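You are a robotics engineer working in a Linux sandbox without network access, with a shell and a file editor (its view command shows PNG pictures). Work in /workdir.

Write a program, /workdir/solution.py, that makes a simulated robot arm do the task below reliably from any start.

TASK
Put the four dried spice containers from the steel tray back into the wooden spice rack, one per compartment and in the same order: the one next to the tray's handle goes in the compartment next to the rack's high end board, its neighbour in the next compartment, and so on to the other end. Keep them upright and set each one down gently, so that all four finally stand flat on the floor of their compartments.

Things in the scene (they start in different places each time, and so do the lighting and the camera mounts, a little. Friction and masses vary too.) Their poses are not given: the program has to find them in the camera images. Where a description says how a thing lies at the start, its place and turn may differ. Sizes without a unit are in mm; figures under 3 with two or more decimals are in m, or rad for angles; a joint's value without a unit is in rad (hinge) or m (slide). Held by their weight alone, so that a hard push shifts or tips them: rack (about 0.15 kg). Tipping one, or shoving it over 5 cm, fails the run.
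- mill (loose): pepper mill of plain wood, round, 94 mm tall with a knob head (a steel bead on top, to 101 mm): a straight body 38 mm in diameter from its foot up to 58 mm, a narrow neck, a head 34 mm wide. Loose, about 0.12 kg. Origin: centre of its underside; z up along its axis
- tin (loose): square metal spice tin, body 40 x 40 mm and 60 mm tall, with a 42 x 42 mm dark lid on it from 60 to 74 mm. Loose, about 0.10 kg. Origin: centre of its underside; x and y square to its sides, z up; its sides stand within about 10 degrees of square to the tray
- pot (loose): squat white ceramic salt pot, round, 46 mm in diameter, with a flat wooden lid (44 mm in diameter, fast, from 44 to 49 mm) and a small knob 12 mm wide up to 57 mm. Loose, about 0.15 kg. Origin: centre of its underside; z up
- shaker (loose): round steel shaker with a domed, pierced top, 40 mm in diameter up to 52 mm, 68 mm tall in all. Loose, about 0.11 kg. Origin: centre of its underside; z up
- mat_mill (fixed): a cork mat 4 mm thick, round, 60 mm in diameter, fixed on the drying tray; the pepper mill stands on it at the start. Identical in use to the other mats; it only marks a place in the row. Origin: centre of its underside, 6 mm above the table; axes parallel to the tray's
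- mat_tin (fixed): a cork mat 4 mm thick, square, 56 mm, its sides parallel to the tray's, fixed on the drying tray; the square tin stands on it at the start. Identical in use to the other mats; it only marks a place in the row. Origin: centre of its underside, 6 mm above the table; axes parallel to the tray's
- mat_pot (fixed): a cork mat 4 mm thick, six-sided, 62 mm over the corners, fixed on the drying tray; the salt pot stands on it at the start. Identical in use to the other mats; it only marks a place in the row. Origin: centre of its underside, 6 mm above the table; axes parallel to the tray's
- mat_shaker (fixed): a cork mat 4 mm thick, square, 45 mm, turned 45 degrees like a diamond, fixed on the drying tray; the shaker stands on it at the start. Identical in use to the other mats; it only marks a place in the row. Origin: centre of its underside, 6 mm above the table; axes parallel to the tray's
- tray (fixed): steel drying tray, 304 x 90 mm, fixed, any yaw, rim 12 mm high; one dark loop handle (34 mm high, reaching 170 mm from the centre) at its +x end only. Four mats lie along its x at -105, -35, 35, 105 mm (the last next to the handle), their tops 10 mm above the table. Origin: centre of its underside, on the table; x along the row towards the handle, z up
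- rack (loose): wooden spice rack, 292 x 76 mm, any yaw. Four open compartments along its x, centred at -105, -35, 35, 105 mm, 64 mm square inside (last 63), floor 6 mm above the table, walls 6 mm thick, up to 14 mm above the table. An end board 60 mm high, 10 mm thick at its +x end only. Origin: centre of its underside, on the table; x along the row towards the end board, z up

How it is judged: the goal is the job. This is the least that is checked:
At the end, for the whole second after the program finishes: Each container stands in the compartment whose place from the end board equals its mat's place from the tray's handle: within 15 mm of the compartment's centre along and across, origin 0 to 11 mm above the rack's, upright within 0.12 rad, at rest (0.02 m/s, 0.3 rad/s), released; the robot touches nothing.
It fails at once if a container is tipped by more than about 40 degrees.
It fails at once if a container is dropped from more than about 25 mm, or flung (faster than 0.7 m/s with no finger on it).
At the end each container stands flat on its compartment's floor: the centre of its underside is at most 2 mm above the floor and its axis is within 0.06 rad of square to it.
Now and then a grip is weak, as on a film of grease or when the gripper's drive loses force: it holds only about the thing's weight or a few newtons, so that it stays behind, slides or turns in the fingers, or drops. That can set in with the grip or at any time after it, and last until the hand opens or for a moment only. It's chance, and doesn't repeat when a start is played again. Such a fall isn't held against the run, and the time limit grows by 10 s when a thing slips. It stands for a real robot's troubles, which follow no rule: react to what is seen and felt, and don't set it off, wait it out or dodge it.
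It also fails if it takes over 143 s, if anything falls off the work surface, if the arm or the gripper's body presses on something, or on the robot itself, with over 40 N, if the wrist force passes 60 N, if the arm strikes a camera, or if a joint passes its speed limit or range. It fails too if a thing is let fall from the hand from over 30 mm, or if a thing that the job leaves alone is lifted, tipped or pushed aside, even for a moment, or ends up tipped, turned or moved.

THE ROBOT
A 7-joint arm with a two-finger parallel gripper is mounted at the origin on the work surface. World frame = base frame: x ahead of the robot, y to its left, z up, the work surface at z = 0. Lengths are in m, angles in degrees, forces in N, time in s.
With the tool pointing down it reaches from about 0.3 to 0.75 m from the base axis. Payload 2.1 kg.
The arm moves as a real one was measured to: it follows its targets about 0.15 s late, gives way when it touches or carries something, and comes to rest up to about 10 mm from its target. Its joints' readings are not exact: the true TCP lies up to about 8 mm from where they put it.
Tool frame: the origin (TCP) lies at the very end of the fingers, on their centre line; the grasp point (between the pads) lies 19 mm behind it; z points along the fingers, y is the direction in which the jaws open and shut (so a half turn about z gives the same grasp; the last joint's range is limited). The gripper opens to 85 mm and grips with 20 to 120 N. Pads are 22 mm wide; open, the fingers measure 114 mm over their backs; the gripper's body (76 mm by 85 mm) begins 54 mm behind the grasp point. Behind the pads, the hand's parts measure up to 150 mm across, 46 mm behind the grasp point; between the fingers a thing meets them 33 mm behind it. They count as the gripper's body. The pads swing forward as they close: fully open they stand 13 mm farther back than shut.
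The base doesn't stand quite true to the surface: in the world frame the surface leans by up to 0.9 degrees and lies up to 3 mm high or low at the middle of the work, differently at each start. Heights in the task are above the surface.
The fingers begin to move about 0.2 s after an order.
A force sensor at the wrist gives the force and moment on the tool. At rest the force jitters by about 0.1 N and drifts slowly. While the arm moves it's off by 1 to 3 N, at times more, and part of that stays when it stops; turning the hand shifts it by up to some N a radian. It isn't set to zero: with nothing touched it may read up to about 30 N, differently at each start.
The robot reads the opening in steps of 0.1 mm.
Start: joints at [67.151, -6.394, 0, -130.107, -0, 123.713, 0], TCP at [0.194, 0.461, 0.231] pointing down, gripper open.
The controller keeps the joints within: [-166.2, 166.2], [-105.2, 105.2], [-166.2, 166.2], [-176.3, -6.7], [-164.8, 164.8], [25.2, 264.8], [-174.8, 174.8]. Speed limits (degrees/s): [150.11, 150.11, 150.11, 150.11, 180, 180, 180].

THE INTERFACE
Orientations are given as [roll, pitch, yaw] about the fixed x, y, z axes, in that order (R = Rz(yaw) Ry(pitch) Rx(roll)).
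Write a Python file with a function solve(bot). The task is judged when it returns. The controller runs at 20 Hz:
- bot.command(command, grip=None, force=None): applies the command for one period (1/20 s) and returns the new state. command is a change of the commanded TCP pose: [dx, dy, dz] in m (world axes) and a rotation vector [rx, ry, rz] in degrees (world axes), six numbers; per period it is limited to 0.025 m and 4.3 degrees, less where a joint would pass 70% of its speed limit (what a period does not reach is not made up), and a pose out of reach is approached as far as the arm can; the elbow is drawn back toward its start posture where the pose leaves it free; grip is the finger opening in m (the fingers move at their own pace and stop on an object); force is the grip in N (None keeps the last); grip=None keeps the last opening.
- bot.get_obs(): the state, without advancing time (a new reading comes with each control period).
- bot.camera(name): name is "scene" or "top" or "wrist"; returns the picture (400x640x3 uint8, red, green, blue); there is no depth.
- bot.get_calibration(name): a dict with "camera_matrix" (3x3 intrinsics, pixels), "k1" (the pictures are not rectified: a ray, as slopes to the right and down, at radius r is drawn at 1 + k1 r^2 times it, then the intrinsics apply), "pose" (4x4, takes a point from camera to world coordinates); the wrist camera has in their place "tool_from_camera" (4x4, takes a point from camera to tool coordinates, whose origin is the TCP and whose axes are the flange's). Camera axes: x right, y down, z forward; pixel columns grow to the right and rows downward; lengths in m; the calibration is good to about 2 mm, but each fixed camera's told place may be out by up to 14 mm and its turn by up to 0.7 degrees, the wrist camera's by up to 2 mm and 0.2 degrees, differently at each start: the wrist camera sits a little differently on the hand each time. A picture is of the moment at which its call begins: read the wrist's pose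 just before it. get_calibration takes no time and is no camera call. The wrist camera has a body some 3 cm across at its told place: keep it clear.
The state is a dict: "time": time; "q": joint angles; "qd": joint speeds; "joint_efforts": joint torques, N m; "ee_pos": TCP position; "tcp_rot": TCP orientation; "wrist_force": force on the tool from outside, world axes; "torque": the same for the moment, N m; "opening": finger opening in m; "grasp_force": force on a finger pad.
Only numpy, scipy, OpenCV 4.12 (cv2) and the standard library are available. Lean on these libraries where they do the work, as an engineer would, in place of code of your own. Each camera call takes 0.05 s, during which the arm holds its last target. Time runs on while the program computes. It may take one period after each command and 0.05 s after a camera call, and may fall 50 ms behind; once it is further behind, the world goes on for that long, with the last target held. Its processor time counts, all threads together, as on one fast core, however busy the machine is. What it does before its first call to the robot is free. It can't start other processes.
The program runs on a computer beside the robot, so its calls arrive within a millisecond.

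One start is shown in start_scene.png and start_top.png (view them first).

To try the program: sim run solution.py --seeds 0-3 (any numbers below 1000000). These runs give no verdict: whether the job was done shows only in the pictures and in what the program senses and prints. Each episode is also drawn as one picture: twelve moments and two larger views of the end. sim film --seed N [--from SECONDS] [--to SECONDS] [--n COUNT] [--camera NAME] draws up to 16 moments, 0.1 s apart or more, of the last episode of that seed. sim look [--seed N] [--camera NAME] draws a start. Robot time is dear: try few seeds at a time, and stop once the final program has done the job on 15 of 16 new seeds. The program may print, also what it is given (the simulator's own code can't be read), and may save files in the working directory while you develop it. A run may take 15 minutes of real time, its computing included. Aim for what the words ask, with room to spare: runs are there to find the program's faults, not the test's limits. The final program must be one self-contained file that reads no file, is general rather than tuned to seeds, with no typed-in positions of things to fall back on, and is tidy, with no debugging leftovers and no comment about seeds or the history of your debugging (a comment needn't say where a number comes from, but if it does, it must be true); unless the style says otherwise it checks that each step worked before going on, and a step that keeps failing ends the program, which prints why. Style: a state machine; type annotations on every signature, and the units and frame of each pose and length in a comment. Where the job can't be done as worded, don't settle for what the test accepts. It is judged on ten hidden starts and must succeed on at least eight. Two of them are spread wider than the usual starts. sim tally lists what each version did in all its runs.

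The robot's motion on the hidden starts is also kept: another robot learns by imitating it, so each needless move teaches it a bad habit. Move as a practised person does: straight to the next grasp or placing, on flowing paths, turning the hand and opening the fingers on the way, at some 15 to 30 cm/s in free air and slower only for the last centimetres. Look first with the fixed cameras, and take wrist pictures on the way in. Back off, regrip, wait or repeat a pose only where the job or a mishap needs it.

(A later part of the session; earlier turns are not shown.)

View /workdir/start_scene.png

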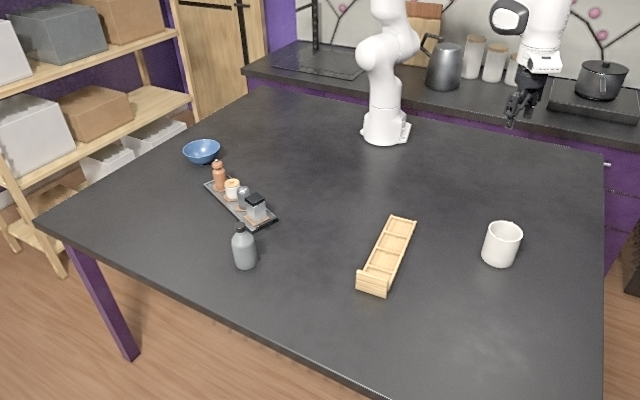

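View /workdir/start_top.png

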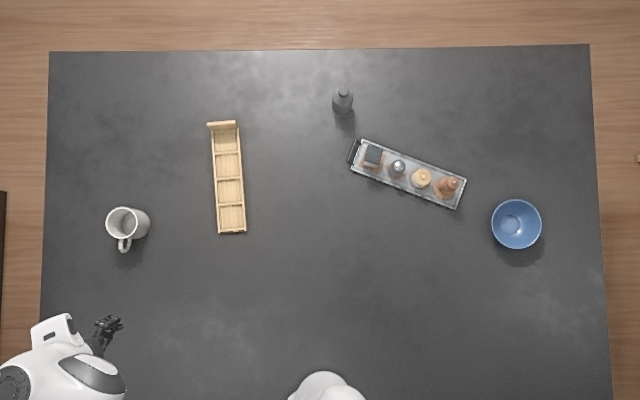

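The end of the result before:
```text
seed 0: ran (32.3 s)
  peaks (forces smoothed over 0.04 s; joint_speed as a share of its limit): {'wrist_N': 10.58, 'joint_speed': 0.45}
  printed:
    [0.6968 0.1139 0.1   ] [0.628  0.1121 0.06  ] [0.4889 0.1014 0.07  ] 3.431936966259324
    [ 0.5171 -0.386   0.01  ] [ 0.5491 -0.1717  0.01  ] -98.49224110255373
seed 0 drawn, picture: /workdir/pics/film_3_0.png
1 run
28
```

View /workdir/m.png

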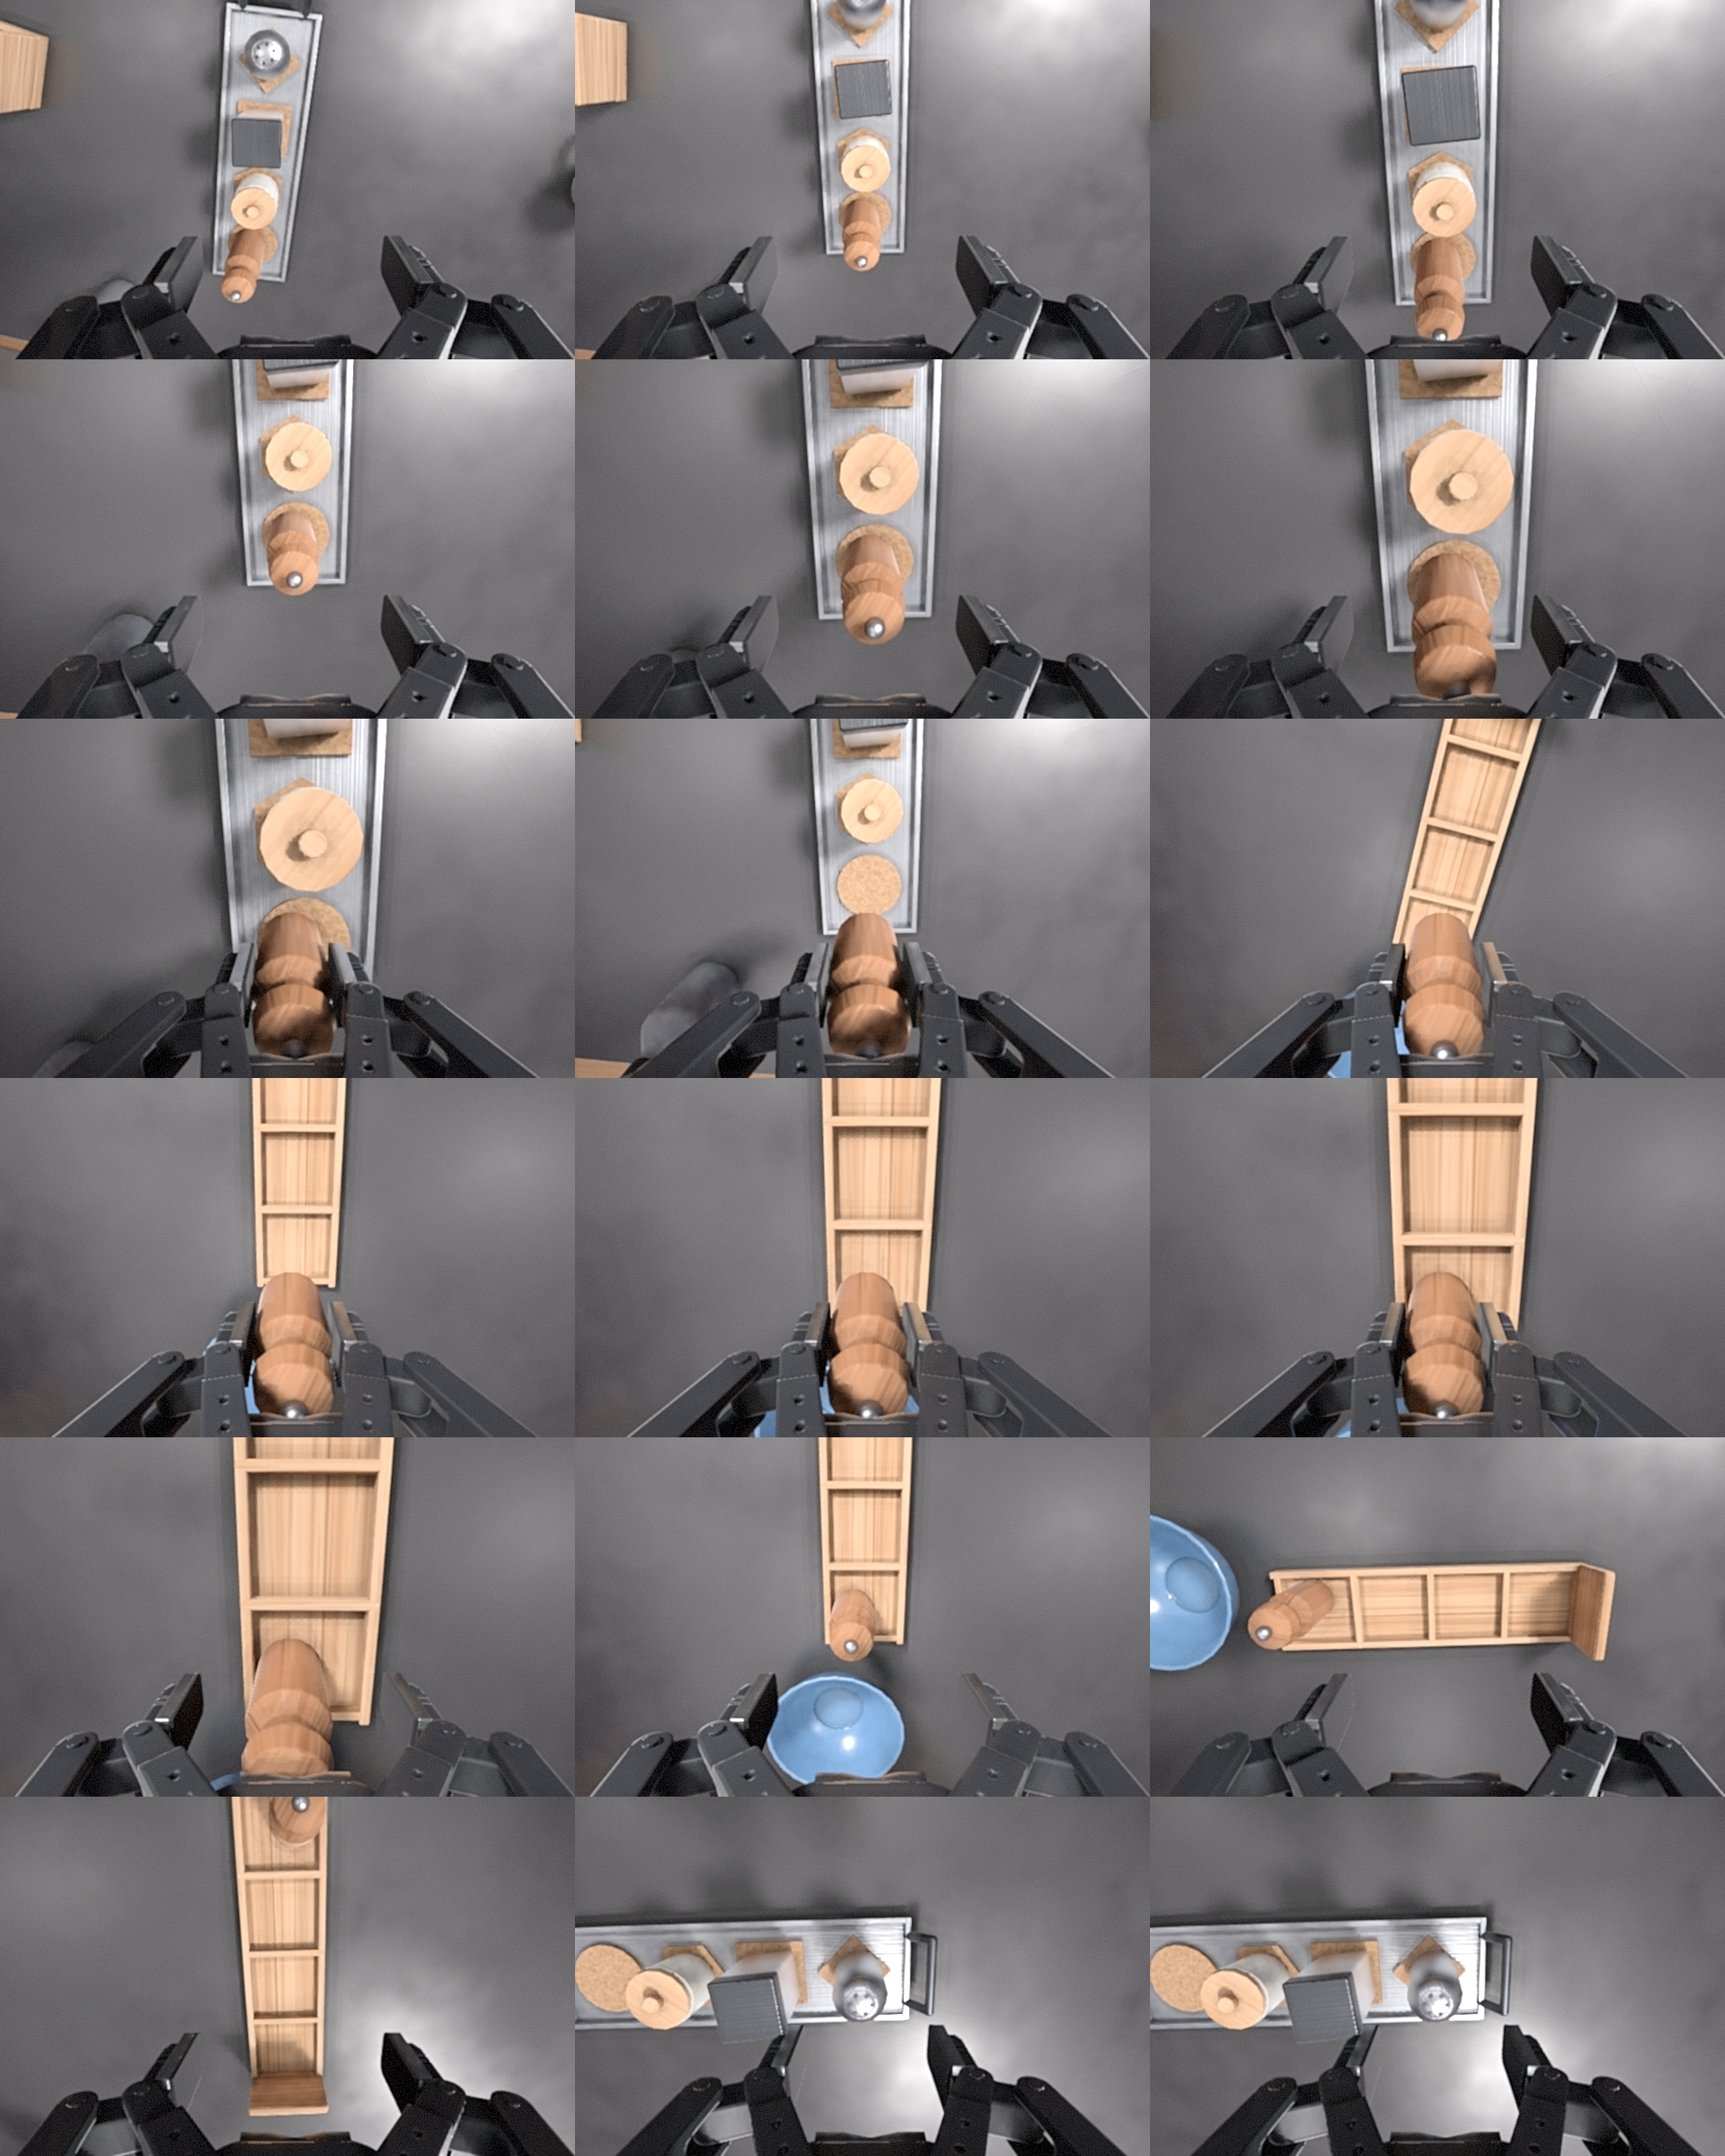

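```bash
cd /workdir; python3 -c "
import cv2,numpy as np,pickle
np.set_printoptions(precision=1,suppress=True,linewidth=200)
cal,log,pics=pickle.load(open('data/p1.pkl','rb'))
for i,(c,o) in enumerate(log):
  t=o['time']
  if i%4==0 or 8.6<t<10.4 or 19.2<t<22.5: print('%.2f'%t,c[:3]*1e3,'err',(o['ee_pos']-c[:3])*1e3,'rot',np.array([(o['tcp_rot'][0])%360-180,o['tcp_rot'][1],(o['tcp_rot'][2]-c[3]+180)%360-180]),'F',o['wrist_force'],'%.1f %.1f'%(o['opening']*1e3,o['grasp_force']))
"
```

```text
0.20 [194.  460.4 231.3] err [-0.  0. -0.] rot [0. 0. 0.] F [  3.7   7.3 -12.4] 85.4 0.0
0.40 [197.7 457.5 231. ] err [-3.7  3.   0.2] rot [-0.   0.   0.5] F [  3.6   7.4 -12.2] 85.4 0.0
0.60 [213.  445.2 229.9] err [-13.6  11.9   0.4] rot [0.1 0.1 2.1] F [  2.5   7.7 -12.2] 85.4 0.0
0.85 [243.6 420.6 227.7] err [-20.   20.4  -1.8] rot [0.2 0.7 3.2] F [  3.5   7.1 -12.2] 85.4 0.0
1.05 [289.4 383.9 224.4] err [-33.6  31.8  -1.2] rot [0.4 1.1 5.3] F [  3.2   8.4 -12. ] 85.4 0.0
1.30 [347.  337.6 220.2] err [-26.   21.4   0. ] rot [0.3 1.5 4.4] F [  5.    5.8 -12.9] 85.4 0.0
1.50 [411.  286.3 215.6] err [-49.3  34.8   4.2] rot [0.5 1.1 7.5] F [  3.8   9.5 -12.1] 85.4 0.0
1.70 [475.  234.9 211. ] err [-52.5  28.8   7. ] rot [0.5 0.2 7.4] F [  5.    6.5 -12.3] 85.4 0.0
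1.95 [532.6 188.7 206.9] err [-41.   16.5   5.6] rot [-0.6 -0.2  6.3] F [  6.1   6.3 -12.9] 85.4 0.0
2.15 [578.4 152.  203.6] err [-39.4  19.7   5.4] rot [-0.8 -0.9  6.5] F [  4.7   7.1 -12.6] 85.4 0.0
2.40 [609.  127.4 201.4] err [-15.    1.7   1.9] rot [-0.8 -1.8  3.6] F [  6.6   4.6 -12.8] 85.4 0.0
2.60 [624.3 115.1 200.3] err [-11.    2.8  -0.1] rot [-0.9 -1.5  3.1] F [  5.3   5.7 -12.5] 85.4 0.0
2.80 [628.  112.2 200. ] err [-2.6 -3.6  0.2] rot [-1.  -1.3  1.8] F [  6.1   5.4 -12.7] 85.4 0.0
3.05 [628.  112.1 200. ] err [-0.1 -2.3 -0.7] rot [-0.6 -1.1  1.1] F [  5.4   5.7 -12.1] 85.4 0.0
3.25 [628.  112.1 200. ] err [ 0.  -0.6 -0.9] rot [-0.3 -1.   1. ] F [  5.5   5.6 -12.1] 85.4 0.0
3.50 [628.  112.1 200. ] err [ 0.3  0.5 -1.4] rot [ 0.2 -1.   0.8] F [  5.5   5.9 -12.4] 85.4 0.0
3.70 [628.  112.1 200. ] err [ 0.4  1.5 -1.6] rot [ 0.5 -0.9  0.7] F [  5.4   5.7 -12.2] 85.4 0.0
3.95 [628.  112.1 192.8] err [0.4 2.4 5.2] rot [ 0.7 -0.9  0.7] F [  5.3   5.7 -12.4] 85.4 0.0
4.15 [628.  112.1 165. ] err [-2.4  2.1 24.7] rot [ 0.7 -0.1  0.6] F [  5.8   5.2 -11.3] 85.4 0.0
4.35 [628.  112.1 137.2] err [-7.   0.4 20.7] rot [0.4 1.3 0.6] F [  5.5   5.2 -13. ] 85.4 0.0
4.55 [628.  112.1 130. ] err [-5.8  0.3  0. ] rot [0.2 1.4 0.6] F [  5.9   6.3 -13.9] 85.4 0.0
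4.75 [628.  112.1 130. ] err [-3.9  0.9 -2.8] rot [0.3 1.2 0.6] F [  5.4   5.6 -12. ] 85.4 0.0
4.95 [628.  112.1 130. ] err [-3.6  0.9 -3.1] rot [0.4 1.1 0.6] F [  5.4   5.8 -12.3] 85.4 0.0
5.20 [629.1 112.2 130.2] err [-4.6  1.  -3.6] rot [0.4 1.1 0.6] F [  5.3   5.7 -12.4] 85.4 0.0
5.40 [646.9 112.6 132.8] err [-19.8   0.7  -3.9] rot [0.4 0.8 0.6] F [  4.7   6.2 -13.5] 85.4 0.0
5.60 [677.8 113.4 137.2] err [-29.7   0.7   2. ] rot [ 0.6 -1.   0.5] F [  4.7   5.9 -11.4] 85.4 0.0
5.80 [695.7 113.8 139.8] err [-17.7   0.8   2.6] rot [ 0.6 -1.7  0.3] F [  6.3   5.6 -11.7] 85.4 0.0
6.00 [696.8 113.9 140. ] err [-2.6  1.3 -0.7] rot [ 0.5 -1.3  0.3] F [  6.4   6.1 -12. ] 85.4 0.0
6.20 [696.8 113.9 140. ] err [-0.7  1.7 -1. ] rot [ 0.5 -1.   0.5] F [  5.3   5.8 -12.1] 85.4 0.0
6.40 [696.8 113.9 140. ] err [-0.6  1.8 -0.3] rot [ 0.5 -0.9  0.6] F [  5.4   5.8 -12.3] 85.4 0.0
6.65 [696.8 113.9 135.9] err [-0.7  1.7  3.6] rot [ 0.5 -0.9  0.6] F [  5.5   5.8 -12.3] 85.4 0.0
6.85 [696.8 113.9 120. ] err [-2.1  1.5 14.4] rot [ 0.5 -0.4  0.6] F [  6.1   5.7 -11.1] 85.4 0.0
7.05 [696.8 113.9 104.1] err [-6.9  0.4 12.1] rot [0.3 0.9 0.6] F [  5.4   5.3 -12. ] 85.4 0.0
7.25 [696.8 113.9 100. ] err [-7.   0.2  0.9] rot [0.2 1.2 0.6] F [  5.4   6.  -13.3] 85.4 0.0
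7.45 [696.8 113.9 100. ] err [-6.1  0.4 -0.6] rot [0.2 1.1 0.6] F [  5.6   5.8 -12.1] 85.4 0.0
7.65 [696.8 113.9 100. ] err [-6.   0.3 -0.7] rot [0.2 1.1 0.6] F [  5.5   5.7 -12.3] 85.4 0.0
7.90 [696.8 113.9  99.3] err [-6.   0.4 -0. ] rot [0.2 1.1 0.6] F [  5.5   5.8 -12.3] 85.4 0.0
8.10 [696.8 113.9  88.4] err [-6.1  0.4 10.5] rot [0.2 1.1 0.6] F [  5.6   5.9 -11.7] 85.4 0.0
8.30 [696.8 113.9  69.6] err [-6.8  0.2 17.8] rot [0.2 1.3 0.6] F [  5.8   5.5 -11.6] 85.4 0.0
8.50 [696.8 113.9  58.7] err [-6.9 -0.   6.6] rot [0.2 1.4 0.6] F [  5.5   5.9 -12.8] 85.4 0.0
8.65 [696.8 113.9  58. ] err [-6.3  0.  -0.8] rot [0.1 1.3 0.6] F [  5.4   5.2 -13.3] 85.4 0.0
8.70 [696.8 113.9  58. ] err [-6.1  0.1 -1.1] rot [0.1 1.2 0.6] F [  5.3   5.6 -12.6] 85.4 0.0
8.75 [696.8 113.9  58. ] err [-5.8  0.2 -0.9] rot [0.1 1.2 0.6] F [  5.8   5.9 -12.2] 85.4 0.0
8.80 [696.8 113.9  58. ] err [-5.5  0.2 -0.8] rot [0.2 1.1 0.6] F [  5.5   5.8 -12.2] 85.4 0.0
8.85 [696.8 113.9  58. ] err [-5.5  0.2 -0.8] rot [0.2 1.1 0.6] F [  5.4   5.8 -12.4] 85.4 0.0
8.90 [696.8 113.9  58. ] err [-5.4  0.2 -0.8] rot [0.2 1.1 0.6] F [  5.4   5.8 -12.3] 85.4 0.0
8.95 [696.8 113.9  58. ] err [-5.4  0.2 -0.8] rot [0.2 1.1 0.6] F [  5.3   5.8 -12.2] 85.4 0.0
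9.00 [696.8 113.9  58. ] err [-5.4  0.2 -0.8] rot [0.2 1.1 0.6] F [  5.4   5.8 -12.3] 85.4 0.0
9.05 [696.8 113.9  58. ] err [-5.4  0.1 -0.8] rot [0.2 1.1 0.6] F [  5.4   5.7 -12.3] 85.4 0.0
9.10 [696.8 113.9  58. ] err [-5.4  0.2 -0.8] rot [0.2 1.1 0.6] F [  5.4   5.9 -12.2] 85.4 0.0
9.20 [696.8 113.9  58. ] err [-5.4  0.2 -0.8] rot [0.2 1.1 0.6] F [  5.4   5.8 -12.3] 85.4 0.0
9.25 [696.8 113.9  58. ] err [-5.4  0.2 -0.8] rot [0.2 1.1 0.6] F [  5.4   5.8 -12.2] 85.4 0.0
9.30 [696.8 113.9  58. ] err [-5.4  0.2 -0.8] rot [0.2 1.1 0.6] F [  5.4   5.8 -12.2] 85.4 0.0
9.35 [696.8 113.9  58. ] err [-5.4  0.2 -0.8] rot [0.2 1.1 0.6] F [  5.5   5.7 -12.3] 85.4 0.0
9.40 [696.8 113.9  58. ] err [-5.4  0.2 -0.8] rot [0.2 1.1 0.6] F [  5.5   5.8 -12.2] 79.8 0.0
9.45 [696.8 113.9  58. ] err [-5.4  0.2 -0.8] rot [0.2 1.1 0.6] F [  5.4   5.8 -12.3] 73.2 0.0
9.50 [696.8 113.9  58. ] err [-5.4  0.2 -0.8] rot [0.2 1.1 0.6] F [  5.3   5.8 -12.3] 66.2 0.0
9.55 [696.8 113.9  58. ] err [-5.4  0.2 -0.8] rot [0.2 1.1 0.6] F [  5.4   5.8 -12.2] 59.1 0.0
9.60 [696.8 113.9  58. ] err [-5.4  0.2 -0.9] rot [0.2 1.1 0.6] F [  5.5   5.7 -12.2] 51.6 0.0
9.65 [696.8 113.9  58. ] err [-5.4  0.3 -0.8] rot [0.2 1.1 0.6] F [  5.5   5.7 -12.1] 43.9 0.0
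9.70 [696.8 113.9  58. ] err [-5.3  0.5 -0.8] rot [0.2 1.1 0.6] F [1.6 4.7 6.1] 36.4 40.1
9.75 [696.8 113.9  58. ] err [-4.6  0.5 -0.1] rot [0.2 1.  0.6] F [  6.1   5.8 -12.9] 36.3 40.0
9.80 [696.8 113.9  58. ] err [-4.7  0.5 -0.1] rot [0.2 1.  0.6] F [  5.1   5.8 -13.8] 36.3 40.0
9.85 [696.8 113.9  58. ] err [-4.6  0.4 -0.1] rot [0.2 1.  0.6] F [  5.7   5.8 -13.1] 36.3 40.0
9.90 [696.8 113.9  58. ] err [-4.6  0.3 -0.1] rot [0.2 1.  0.6] F [  5.2   5.8 -13.6] 36.3 40.0
9.95 [696.8 113.9  58. ] err [-4.6  0.3 -0.1] rot [0.2 1.  0.6] F [  5.5   5.8 -13.1] 36.3 40.0
10.00 [696.8 113.9  58. ] err [-4.6  0.3 -0.1] rot [0.2 1.  0.6] F [  5.4   5.7 -13.5] 36.3 40.0
10.05 [696.8 113.9  58. ] err [-4.6  0.3 -0.1] rot [0.2 1.  0.6] F [  5.4   5.7 -13.3] 36.3 40.0
10.10 [696.8 113.9  58. ] err [-4.6  0.3 -0.1] rot [0.2 1.  0.6] F [  5.4   5.7 -13.4] 36.3 40.0
10.15 [696.8 113.9  58. ] err [-4.6  0.4 -0.1] rot [0.2 1.  0.6] F [  5.5   5.8 -13.4] 36.3 40.0
10.20 [696.8 113.9  58. ] err [-4.6  0.4 -0.1] rot [0.2 1.  0.6] F [  5.4   5.7 -13.4] 36.3 40.0
10.25 [696.8 113.9  58. ] err [-4.7  0.3 -0.2] rot [0.2 1.  0.6] F [  5.3   5.7 -13.3] 36.3 40.0
10.30 [696.8 113.9  58. ] err [-4.7  0.3 -0.1] rot [0.2 1.  0.6] F [  5.5   5.7 -13.2] 36.3 40.0
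10.35 [696.8 113.9  58. ] err [-4.7  0.4 -0.2] rot [0.2 1.  0.6] F [  5.4   5.6 -13.5] 36.3 40.0
10.55 [696.8 113.9  58. ] err [-4.7  0.4 -0.2] rot [0.2 1.  0.6] F [  5.5   5.8 -13.4] 36.3 40.0
10.85 [696.8 113.9  58.9] err [-4.7  0.4 -1. ] rot [0.2 1.  0.6] F [  5.4   5.7 -13.4] 36.3 40.0
11.05 [696.8 113.9  74.6] err [ -4.2   0.4 -16.3] rot [0.2 0.9 0.6] F [  5.5   5.8 -14. ] 36.3 40.0
11.25 [696.8 113.9 109. ] err [  4.7   2.  -35. ] rot [ 0.3 -0.5  0.6] F [  5.8   6.2 -14.3] 36.3 40.1
11.45 [696.8 113.9 143.4] err [  8.1   2.9 -28.9] rot [ 0.4 -1.2  0.6] F [  5.7   5.2 -14.4] 36.3 40.1
11.65 [696.8 113.9 159.1] err [ 5.2  2.7 -9.4] rot [ 0.5 -1.1  0.6] F [  5.8   5.6 -11.4] 36.3 40.1
11.85 [696.8 113.9 160. ] err [ 3.   2.4 -2.3] rot [ 0.5 -0.8  0.6] F [  5.6   5.6 -13.7] 36.3 40.1
12.05 [696.8 113.9 160. ] err [ 2.3  2.2 -2.6] rot [ 0.5 -0.7  0.6] F [  5.6   5.8 -13.6] 36.3 40.1
12.25 [696.8 113.9 160. ] err [ 2.3  2.2 -2.6] rot [ 0.5 -0.7  0.6] F [  5.7   5.9 -13.5] 36.3 40.1
12.50 [696.  111.6 160. ] err [ 3.2  4.3 -2.6] rot [ 0.5 -0.7  1.1] F [  5.7   6.  -13.4] 36.3 40.1
12.70 [691.1  98.  160. ] err [ 8.2 14.2 -3. ] rot [ 0.5 -0.6  3.1] F [  5.4   6.  -13.1] 36.3 40.1
12.95 [680.   67.2 160. ] err [14.7 20.8 -7.1] rot [0.3 0.2 5.5] F [  5.7   5.  -13.2] 36.3 40.1
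13.15 [662.5  18.6 160. ] err [20.4 36.3 -6.1] rot [-0.5  1.1  9.6] F [  6.7   6.3 -13.6] 36.3 40.1
13.35 [639.7 -44.8 160. ] err [23.3 39.5 -5. ] rot [-1.8  1.4 12.6] F [  7.2   5.4 -13.1] 36.3 40.1
13.60 [ 613.7 -117.4  160. ] err [20.8 41.1 -4.4] rot [-2.   1.2 13.6] F [  5.6   6.4 -14.6] 36.3 40.1
13.80 [ 586.9 -191.8  160. ] err [19.9 44.7 -4.7] rot [-2.4  0.7 14.9] F [  4.5   2.4 -12.3] 36.3 40.1
14.05 [ 562.2 -260.6  160. ] err [ 7.5 23.2 -3.7] rot [-2.2  0.3 11.4] F [  3.3   1.7 -13.3] 36.3 40.1
14.25 [ 541.8 -317.2  160. ] err [ 8.9 37.4 -2.3] rot [-1.9  0.  11.7] F [  5.5   3.8 -13.9] 36.3 40.1
14.45 [ 527.5 -357.1  160. ] err [-2.8 24.4  0.8] rot [-1.3 -0.3  8.8] F [  3.2   2.4 -13.9] 36.3 40.1
14.70 [ 519.6 -378.9  160. ] err [-4.9 14.1  0.7] rot [-0.7 -0.5  5.1] F [  3.9   3.3 -13.8] 36.3 40.1
14.90 [ 517.2 -385.7  160. ] err [-5.9  5.  -0.7] rot [-0.6 -0.9  2.8] F [  3.    2.2 -13.8] 36.3 40.1
15.15 [ 517.1 -386.   160. ] err [-5.1  1.3 -1.1] rot [-0.3 -0.6  1.2] F [  3.    3.2 -13.4] 36.3 40.1
15.35 [ 517.1 -386.   160. ] err [-2.9  3.4 -1.6] rot [-0.1 -0.2  1. ] F [  3.6   2.8 -13.5] 36.3 40.1
15.55 [ 517.1 -386.   160. ] err [-2.2  3.7 -2.1] rot [0.1 0.1 0.8] F [  3.3   2.6 -13.5] 36.3 40.1
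15.85 [ 517.1 -386.   153.8] err [-1.2  4.4  3.6] rot [0.2 0.5 0.6] F [  3.5   3.  -13.4] 36.3 40.1
16.05 [ 517.1 -386.   130. ] err [-2.7  6.  20.6] rot [-0.3  0.8  0.6] F [  3.7   2.4 -12.2] 36.3 40.1
16.25 [ 517.1 -386.   106.2] err [-5.1  6.9 17. ] rot [-1.   1.1  0.6] F [  3.8   2.3 -13.5] 36.3 40.1
16.45 [ 517.1 -386.   100. ] err [-4.3  6.1 -1.2] rot [-1.2  1.1  0.6] F [  3.    2.6 -14.4] 36.3 40.1
16.65 [ 517.1 -386.   100. ] err [-3.1  5.  -3.8] rot [-1.   0.9  0.6] F [  3.6   2.9 -13.3] 36.3 40.1
16.85 [ 517.1 -386.   100. ] err [-2.9  4.7 -4.2] rot [-0.9  0.9  0.6] F [  3.4   3.1 -13.4] 36.3 40.1
17.20 [ 517.1 -386.    98. ] err [-2.7  4.5 -2.4] rot [-0.9  0.9  0.6] F [  3.5   2.9 -13.3] 36.3 40.1
17.40 [ 517.1 -386.    94. ] err [-2.7  4.8  1.3] rot [-0.9  1.   0.6] F [  3.3   2.9 -13.4] 36.3 40.1
17.60 [ 517.1 -386.    90. ] err [-3.2  5.3  3.8] rot [-1.   1.   0.6] F [  3.4   3.  -13.7] 36.3 40.1
17.80 [ 517.1 -386.    86. ] err [-3.7  5.7  3.7] rot [-1.   1.   0.6] F [  3.5   3.  -13.1] 36.3 40.1
18.00 [ 517.1 -386.    82. ] err [-3.6  5.7  3.4] rot [-1.   1.   0.6] F [  3.3   3.2 -13.4] 36.3 40.1
18.20 [ 517.1 -386.    78. ] err [-3.7  5.5  3.5] rot [-1.   1.   0.6] F [  3.3   2.6 -13.6] 36.3 40.1
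18.40 [ 517.1 -386.    74. ] err [-3.7  5.5  3.6] rot [-1.   1.   0.6] F [  3.6   3.  -13.2] 36.3 40.1
18.60 [ 517.1 -386.    70. ] err [-3.7  5.5  3.6] rot [-1.   1.   0.6] F [  3.1   3.2 -13.3] 36.3 40.1
18.80 [ 517.1 -386.    66. ] err [-3.7  5.5  3.6] rot [-1.   1.   0.6] F [  3.4   3.3 -13.2] 36.3 40.1
19.00 [ 517.1 -386.    62. ] err [-3.8  5.4  3.6] rot [-1.   1.   0.5] F [  3.4   2.6 -13.4] 36.3 40.1
19.20 [ 517.1 -386.    58. ] err [-3.8  5.4  3.6] rot [-1.1  1.   0.5] F [  3.3   3.  -13.1] 36.3 40.1
19.25 [ 517.1 -386.    57. ] err [-3.8  5.4  3.7] rot [-1.1  1.   0.5] F [  3.1   3.  -13.2] 36.3 40.1
19.30 [ 517.1 -386.    56. ] err [-3.8  5.4  3.7] rot [-1.1  1.   0.5] F [  3.1   3.  -13.3] 36.3 40.1
19.35 [ 517.1 -386.    55. ] err [-3.8  5.4  3.7] rot [-1.1  1.   0.5] F [  3.4   2.8 -13.7] 36.3 40.1
19.40 [ 517.1 -386.    54. ] err [-3.9  5.4  3.7] rot [-1.1  1.   0.5] F [  3.4   2.8 -13.8] 36.3 40.1
19.45 [ 517.1 -386.    53. ] err [-3.8  5.4  3.7] rot [-1.1  1.   0.5] F [  3.3   3.2 -13.3] 36.3 40.1
19.50 [ 517.1 -386.    52. ] err [-3.8  5.4  3.7] rot [-1.1  1.   0.5] F [  3.5   3.  -13.2] 36.3 40.1
19.55 [ 517.1 -386.    51. ] err [-3.8  5.4  3.7] rot [-1.1  1.   0.5] F [  3.6   2.9 -13.5] 36.3 40.1
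19.60 [ 517.1 -386.    50. ] err [-3.9  5.4  3.7] rot [-1.1  1.   0.5] F [  3.7   3.2 -13.5] 36.3 40.1
19.65 [ 517.1 -386.    49. ] err [-3.8  5.3  3.7] rot [-1.1  1.   0.5] F [  3.5   3.2 -13.2] 36.3 40.1
19.70 [ 517.1 -386.    48. ] err [-3.9  5.4  3.7] rot [-1.1  1.   0.5] F [  3.5   2.9 -13.5] 36.3 40.1
19.75 [ 517.1 -386.    47. ] err [-3.9  5.3  3.7] rot [-1.1  1.   0.5] F [  3.3   2.9 -13.2] 36.3 40.1
19.80 [ 517.1 -386.    46. ] err [-3.8  5.3  3.8] rot [-1.1  0.9  0.5] F [  3.3   3.1 -13.3] 36.3 40.1
19.85 [ 517.1 -386.    45. ] err [-3.9  5.2  4. ] rot [-1.1  0.9  0.5] F [ 2.2  3.4 -8. ] 36.3 40.7
19.90 [ 517.1 -386.    44. ] err [-3.7  4.9  5.1] rot [-1.   0.9  0.5] F [ 2.5  3.4 -9.6] 36.3 40.4
19.95 [ 517.1 -386.    43. ] err [-3.7  4.9  6. ] rot [-1.   0.9  0.5] F [ 2.7  3.2 -9.6] 36.3 40.4
20.00 [ 517.1 -386.    42. ] err [-3.7  4.9  7. ] rot [-1.   0.9  0.5] F [ 2.7  3.3 -9.1] 36.3 40.4
20.05 [ 517.1 -386.    41. ] err [-3.8  4.9  8. ] rot [-1.   0.9  0.5] F [ 2.5  3.4 -8.3] 36.3 40.5
20.10 [ 517.1 -386.    40. ] err [-3.8  4.9  8.9] rot [-1.   0.9  0.5] F [ 2.3  3.5 -7.1] 36.3 40.7
20.15 [ 517.1 -386.    39. ] err [-3.8  4.8  9.9] rot [-1.   0.9  0.5] F [ 2.2  3.6 -6.1] 36.3 40.8
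20.20 [ 517.1 -386.    38. ] err [-3.8  4.8 10.9] rot [-1.   0.9  0.5] F [ 2.   3.8 -5.2] 36.3 40.9
20.30 [ 517.1 -386.    38. ] err [-3.9  4.8 10.8] rot [-1.   0.9  0.5] F [ 1.6  4.1 -3.5] 36.3 41.1
20.35 [ 517.1 -386.    38. ] err [-3.9  4.8 10.8] rot [-1.   0.9  0.5] F [ 1.6  4.2 -3.4] 36.3 41.1
20.40 [ 517.1 -386.    38. ] err [-3.9  4.7 10.8] rot [-1.   0.9  0.5] F [ 1.5  4.1 -3.2] 36.3 41.1
20.45 [ 517.1 -386.    38. ] err [-3.9  4.8 10.8] rot [-1.   0.9  0.5] F [ 1.5  4.2 -3. ] 36.3 41.1
20.50 [ 517.1 -386.    38. ] err [-3.9  4.8 10.8] rot [-1.   0.9  0.5] F [ 1.5  4.2 -2.8] 36.3 41.1
20.55 [ 517.1 -386.    38. ] err [-3.9  4.7 10.8] rot [-1.   0.9  0.5] F [ 1.4  4.2 -2.6] 36.3 41.2
20.60 [ 517.1 -386.    38. ] err [-3.9  4.7 10.8] rot [-1.   0.9  0.5] F [ 1.4  4.2 -2.4] 36.3 41.2
20.65 [ 517.1 -386.    38. ] err [-3.9  4.7 10.8] rot [-1.   0.9  0.5] F [ 1.4  4.3 -2.2] 36.3 41.2
20.70 [ 517.1 -386.    38. ] err [-3.9  4.7 10.7] rot [-1.   0.9  0.5] F [ 1.3  4.4 -2. ] 36.3 41.2
20.75 [ 517.1 -386.    38. ] err [-3.9  4.7 10.7] rot [-1.   0.9  0.5] F [ 1.3  4.4 -1.8] 36.3 41.2
20.80 [ 517.1 -386.    38. ] err [-3.9  4.9  9.7] rot [-1.   0.9  0.5] F [  3.4   2.7 -11.1] 42.3 0.0
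20.85 [ 517.1 -386.    38. ] err [-4.2  5.3  7.3] rot [-1.   0.9  0.5] F [  3.5   2.8 -11.5] 49.6 0.0
20.90 [ 517.1 -386.    38. ] err [-4.3  5.5  4.4] rot [-1.1  0.9  0.5] F [  3.4   2.9 -12.9] 56.9 0.0
20.95 [ 517.1 -386.    38. ] err [-4.3  5.6  2.1] rot [-1.1  0.9  0.5] F [  3.2   2.7 -12.7] 64.2 0.0
21.00 [ 517.1 -386.    38. ] err [-4.3  5.6  0.5] rot [-1.1  0.9  0.5] F [  3.2   2.9 -12.7] 71.3 0.0
21.05 [ 517.1 -386.    38. ] err [-4.2  5.4 -0.2] rot [-1.   0.9  0.5] F [  3.4   3.  -12.7] 77.9 0.0
21.10 [ 517.1 -386.    38. ] err [-4.1  5.4 -0.2] rot [-1.   0.9  0.5] F [  3.6   3.1 -11.6] 84.1 0.0
21.15 [ 517.1 -386.    38. ] err [-3.9  5.2 -0.1] rot [-1.   0.8  0.5] F [  3.6   3.  -12.3] 85.0 0.0
21.20 [ 517.1 -386.    38. ] err [-3.8  5.1 -0.1] rot [-1.   0.8  0.5] F [  3.5   3.  -12. ] 85.0 0.0
21.25 [ 517.1 -386.    38. ] err [-3.9  5.1 -0.1] rot [-1.   0.8  0.5] F [  3.5   3.  -12.2] 85.0 0.0
21.30 [ 517.1 -386.    38. ] err [-3.8  5.1 -0.1] rot [-0.9  0.8  0.5] F [  3.5   3.1 -12.2] 85.0 0.0
21.35 [ 517.1 -386.    38. ] err [-3.8  5.1 -0.1] rot [-0.9  0.8  0.5] F [  3.4   3.  -12.2] 85.0 0.0
21.40 [ 517.1 -386.    38. ] err [-3.8  5.  -0.1] rot [-0.9  0.8  0.5] F [  3.5   3.1 -12.1] 85.0 0.0
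21.45 [ 517.1 -386.    38. ] err [-3.8  5.1 -0. ] rot [-0.9  0.8  0.5] F [  3.5   3.  -12.1] 85.0 0.0
21.50 [ 517.1 -386.    38. ] err [-3.8  5.1 -0.1] rot [-0.9  0.8  0.5] F [  3.4   3.1 -12.2] 85.0 0.0
21.55 [ 517.1 -386.    38. ] err [-3.8  5.1 -0.1] rot [-0.9  0.8  0.5] F [  3.3   3.1 -12.2] 85.0 0.0
21.60 [ 517.1 -386.    38. ] err [-3.8  5.1 -0.1] rot [-0.9  0.8  0.5] F [  3.5   3.  -12.1] 85.0 0.0
21.65 [ 517.1 -386.    38. ] err [-3.8  5.1 -0.1] rot [-0.9  0.8  0.5] F [  3.5   3.1 -12.2] 85.0 0.0
21.70 [ 517.1 -386.    38. ] err [-3.8  5.1 -0.1] rot [-0.9  0.8  0.5] F [  3.4   3.  -12.2] 85.0 0.0
21.75 [ 517.1 -386.    38. ] err [-3.8  5.1 -0.1] rot [-0.9  0.8  0.5] F [  3.4   3.2 -12.2] 85.0 0.0
21.85 [ 517.1 -386.    38.1] err [-3.8  5.1 -0.2] rot [-0.9  0.8  0.5] F [  3.5   3.  -12.1] 85.0 0.0
21.90 [ 517.1 -386.    39. ] err [-3.8  5.1 -1.2] rot [-0.9  0.8  0.5] F [  3.4   3.1 -12.2] 85.0 0.0
21.95 [ 517.1 -386.    41.2] err [-3.8  5.1 -3.4] rot [-0.9  0.8  0.5] F [  3.4   3.  -12.2] 85.0 0.0
22.00 [ 517.1 -386.    45.1] err [-3.7  5.  -7.1] rot [-0.9  0.8  0.5] F [  3.3   3.2 -12.2] 85.0 0.0
22.05 [ 517.1 -386.    50.6] err [ -3.5   4.8 -12.4] rot [-0.9  0.8  0.5] F [  3.2   3.1 -12.5] 85.0 0.0
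22.10 [ 517.1 -386.    57.9] err [ -2.6   4.1 -18.8] rot [-0.8  0.7  0.5] F [  3.3   2.9 -12.5] 85.0 0.0
22.15 [ 517.1 -386.    66.7] err [ -1.1   3.  -25.5] rot [-0.6  0.6  0.6] F [  3.4   3.2 -13.8] 85.0 0.0
22.20 [ 517.1 -386.    76.7] err [  1.1   1.5 -31.8] rot [-0.2  0.4  0.6] F [  3.3   3.2 -14.2] 85.0 0.0
22.25 [ 517.1 -386.    87.6] err [  3.7  -0.4 -36.8] rot [0.2 0.1 0.6] F [  3.    2.6 -13.3] 85.0 0.0
22.30 [ 517.1 -386.    99. ] err [  6.   -1.9 -40. ] rot [ 0.6 -0.1  0.6] F [  4.    3.5 -13.9] 85.0 0.0
22.35 [ 517.1 -386.   110.4] err [  7.5  -2.8 -41.3] rot [ 0.9 -0.2  0.6] F [  3.4   3.6 -13.9] 85.0 0.0
22.40 [ 517.1 -386.   121.3] err [  8.5  -3.4 -40.4] rot [ 1.1 -0.2  0.6] F [  3.4   3.3 -13.3] 85.0 0.0
22.45 [ 517.1 -386.   131.3] err [  9.   -3.6 -37.4] rot [ 1.2 -0.3  0.6] F [  3.6   3.5 -12.7] 85.0 0.0
22.50 [ 517.1 -386.   140.1] err [  9.   -3.5 -32.9] rot [ 1.2 -0.2  0.6] F [  3.1   2.7 -11.5] 85.0 0.0
22.70 [ 517.1 -386.   159. ] err [ 6.1 -1.  -9.3] rot [ 1.3 -0.1  0.6] F [  3.4   3.3 -10.4] 85.0 0.0
22.90 [ 517.1 -386.   160. ] err [ 3.7  0.8 -0.4] rot [1.  0.1 0.6] F [  3.5   3.2 -12.6] 85.0 0.0
23.10 [ 517.1 -386.   160. ] err [ 3.1  1.2 -0.7] rot [0.9 0.1 0.6] F [  3.5   2.9 -12.3] 85.0 0.0
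23.30 [ 517.1 -386.   160. ] err [ 3.   1.2 -0.7] rot [0.9 0.1 0.6] F [  3.6   2.9 -12.3] 85.0 0.0
23.55 [ 517.2 -385.1  160. ] err [ 2.9  0.3 -0.8] rot [ 0.9  0.1 -0.1] F [  3.6   2.9 -12.2] 85.0 0.0
23.75 [ 518.  -379.8  160. ] err [ 3.  -3.5 -0.8] rot [ 0.8  0.  -4.1] F [  3.2   2.8 -12.1] 85.0 0.0
23.95 [ 519.7 -368.6  160. ] err [ 4.2 -8.4 -2.3] rot [ 0.5 -0.  -9.2] F [  4.5   2.4 -12.3] 85.0 0.0
24.15 [ 522.2 -352.   160. ] err [  5.6 -12.8  -5.3] rot [  0.2   0.3 -13.5] F [  3.6   3.1 -12.1] 85.0 0.0
24.35 [ 525.1 -332.4  160. ] err [  5.7 -14.   -5.3] rot [  0.1   0.6 -16.2] F [  4.1   2.9 -11.2] 85.0 0.0
24.55 [ 528.  -312.9  160. ] err [  4.5 -12.   -4. ] rot [  0.2   1.  -16.5] F [  5.2   3.4 -11.7] 85.0 0.0
24.75 [ 530.5 -296.3  160. ] err [ 3.  -8.1 -3.5] rot [  0.4   1.3 -14.4] F [  4.7   3.8 -12.7] 85.0 0.0
24.95 [ 532.1 -285.1  160. ] err [ 2.2 -3.6 -3.1] rot [  0.7   1.5 -10.5] F [  5.6   5.1 -12.5] 85.0 0.0
25.15 [ 532.9 -279.8  160. ] err [ 2.   0.2 -3. ] rot [ 1.   1.3 -5.9] F [  5.3   4.7 -12.2] 85.0 0.0
25.35 [ 533.1 -278.8  160. ] err [ 1.4  1.8 -3. ] rot [ 1.1  1.2 -2.4] F [  5.    5.1 -12.3] 85.0 0.0
25.55 [ 533.1 -278.8  160. ] err [ 1.2  2.  -3. ] rot [ 1.1  1.1 -1.2] F [  5.6   5.  -12.3] 85.0 0.0
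25.75 [ 533.1 -278.8  160. ] err [ 1.4  2.3 -3.1] rot [ 1.1  1.1 -0.9] F [  5.5   5.2 -12. ] 85.0 0.0
26.00 [ 533.1 -278.8  160. ] err [ 1.4  2.  -3.2] rot [ 0.9  1.2 -0.9] F [  5.5   5.2 -12.1] 85.0 0.0
26.20 [ 533.1 -278.8  160. ] err [ 1.1  1.6 -3.3] rot [ 0.8  1.2 -2.8] F [  5.4   5.  -12.5] 85.0 0.0
26.40 [ 533.1 -278.8  160. ] err [ 1.1  1.6 -3.2] rot [ 0.8  1.2 -6.8] F [  5.9   4.8 -12.2] 85.0 0.0
26.60 [ 533.1 -278.8  160. ] err [ 1.1  1.5 -3.2] rot [  0.9   1.1 -11.4] F [  5.1   5.9 -11.7] 85.0 0.0
26.80 [ 533.1 -278.8  160. ] err [ 1.2  1.5 -3.2] rot [  1.1   0.8 -15.1] F [  4.7   6.  -12. ] 85.0 0.0
27.00 [ 533.1 -278.8  160. ] err [ 1.3  1.7 -3.2] rot [  1.3   0.5 -16.7] F [  4.3   6.  -11.9] 85.0 0.0
27.20 [ 533.1 -278.8  160. ] err [ 1.8  2.8 -3. ] rot [  1.5  -0.1 -15.9] F [  3.8   6.7 -11.9] 85.0 0.0
27.40 [ 533.1 -278.8  160. ] err [ 1.7  2.9 -2.8] rot [  1.4  -0.6 -12.9] F [  3.9   7.2 -11.9] 85.0 0.0
27.60 [ 533.1 -278.8  160. ] err [ 1.7  3.2 -2.8] rot [ 1.2 -0.9 -8.4] F [  3.5   7.6 -11.9] 85.0 0.0
27.80 [ 533.1 -278.8  160. ] err [ 1.7  3.3 -2.9] rot [ 1.1 -1.1 -4. ] F [  3.5   7.7 -12.1] 85.0 0.0
28.00 [ 533.1 -278.8  160. ] err [ 1.6  3.2 -2.9] rot [ 1.1 -1.1 -1.6] F [  3.2   7.3 -12.1] 85.0 0.0
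28.20 [ 533.1 -278.8  160. ] err [ 1.6  3.3 -2.9] rot [ 1.1 -1.1 -1. ] F [  3.1   7.4 -12.2] 85.0 0.0
28.40 [ 533.1 -278.8  160. ] err [ 1.2  2.6 -3. ] rot [ 1.1 -1.1 -0.9] F [  3.1   7.3 -12. ] 85.0 0.0
28.65 [ 532.7 -275.6  159.7] err [ 1.4 -1.  -3. ] rot [ 1.2 -0.9 -0.9] F [  3.4   7.2 -12.1] 85.0 0.0
28.85 [ 530.5 -256.8  158.3] err [  3.4 -14.4  -2.7] rot [ 1.4 -0.9 -1. ] F [  3.    6.1 -12.2] 60.4 0.0
29.05 [ 525.9 -216.8  155.1] err [  6.7 -31.4  -2.7] rot [ 1.7 -0.8 -0.4] F [  3.5   6.6 -11.6] 60.0 0.0
29.25 [ 519.1 -158.1  150.5] err [  9.9 -44.   -2. ] rot [ 2.1 -0.6 -0.3] F [  2.7   6.2 -12.1] 60.0 0.0
29.45 [511.  -88.7 145. ] err [ 11.2 -47.3  -1.2] rot [ 2.3 -0.5 -0.3] F [  3.1   7.1 -11.5] 60.0 0.0
29.65 [502.9 -19.3 139.5] err [  9.2 -44.2  -0.7] rot [ 2.2 -0.3 -0.2] F [  2.7   8.2 -13.3] 60.0 0.0
29.85 [496.1  39.4 134.9] err [  5.7 -35.4  -0.6] rot [ 1.9 -0.1  0.2] F [  3.1   8.8 -13.2] 60.0 0.0
30.05 [491.5  79.4 131.7] err [  2.4 -22.7  -1.2] rot [1.7 0.1 0.5] F [  3.    8.2 -12.7] 60.0 0.0
30.25 [489.3  98.1 130.3] err [-0.4 -9.6 -1.1] rot [1.4 0.1 0.8] F [  2.6   8.2 -12.8] 60.0 0.0
30.45 [488.9 101.4 130. ] err [-2.  -0.4 -0.8] rot [1.4 0.1 1. ] F [  2.6   7.7 -12.4] 60.0 0.0
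30.65 [488.9 101.4 130. ] err [-1.8 -1.1 -0.9] rot [1.3 0.2 0.9] F [  2.6   7.2 -12.3] 60.0 0.0
30.85 [488.9 101.4 130. ] err [-1.6 -1.9 -1. ] rot [1.3 0.3 0.8] F [  2.8   7.5 -12.1] 60.0 0.0
```

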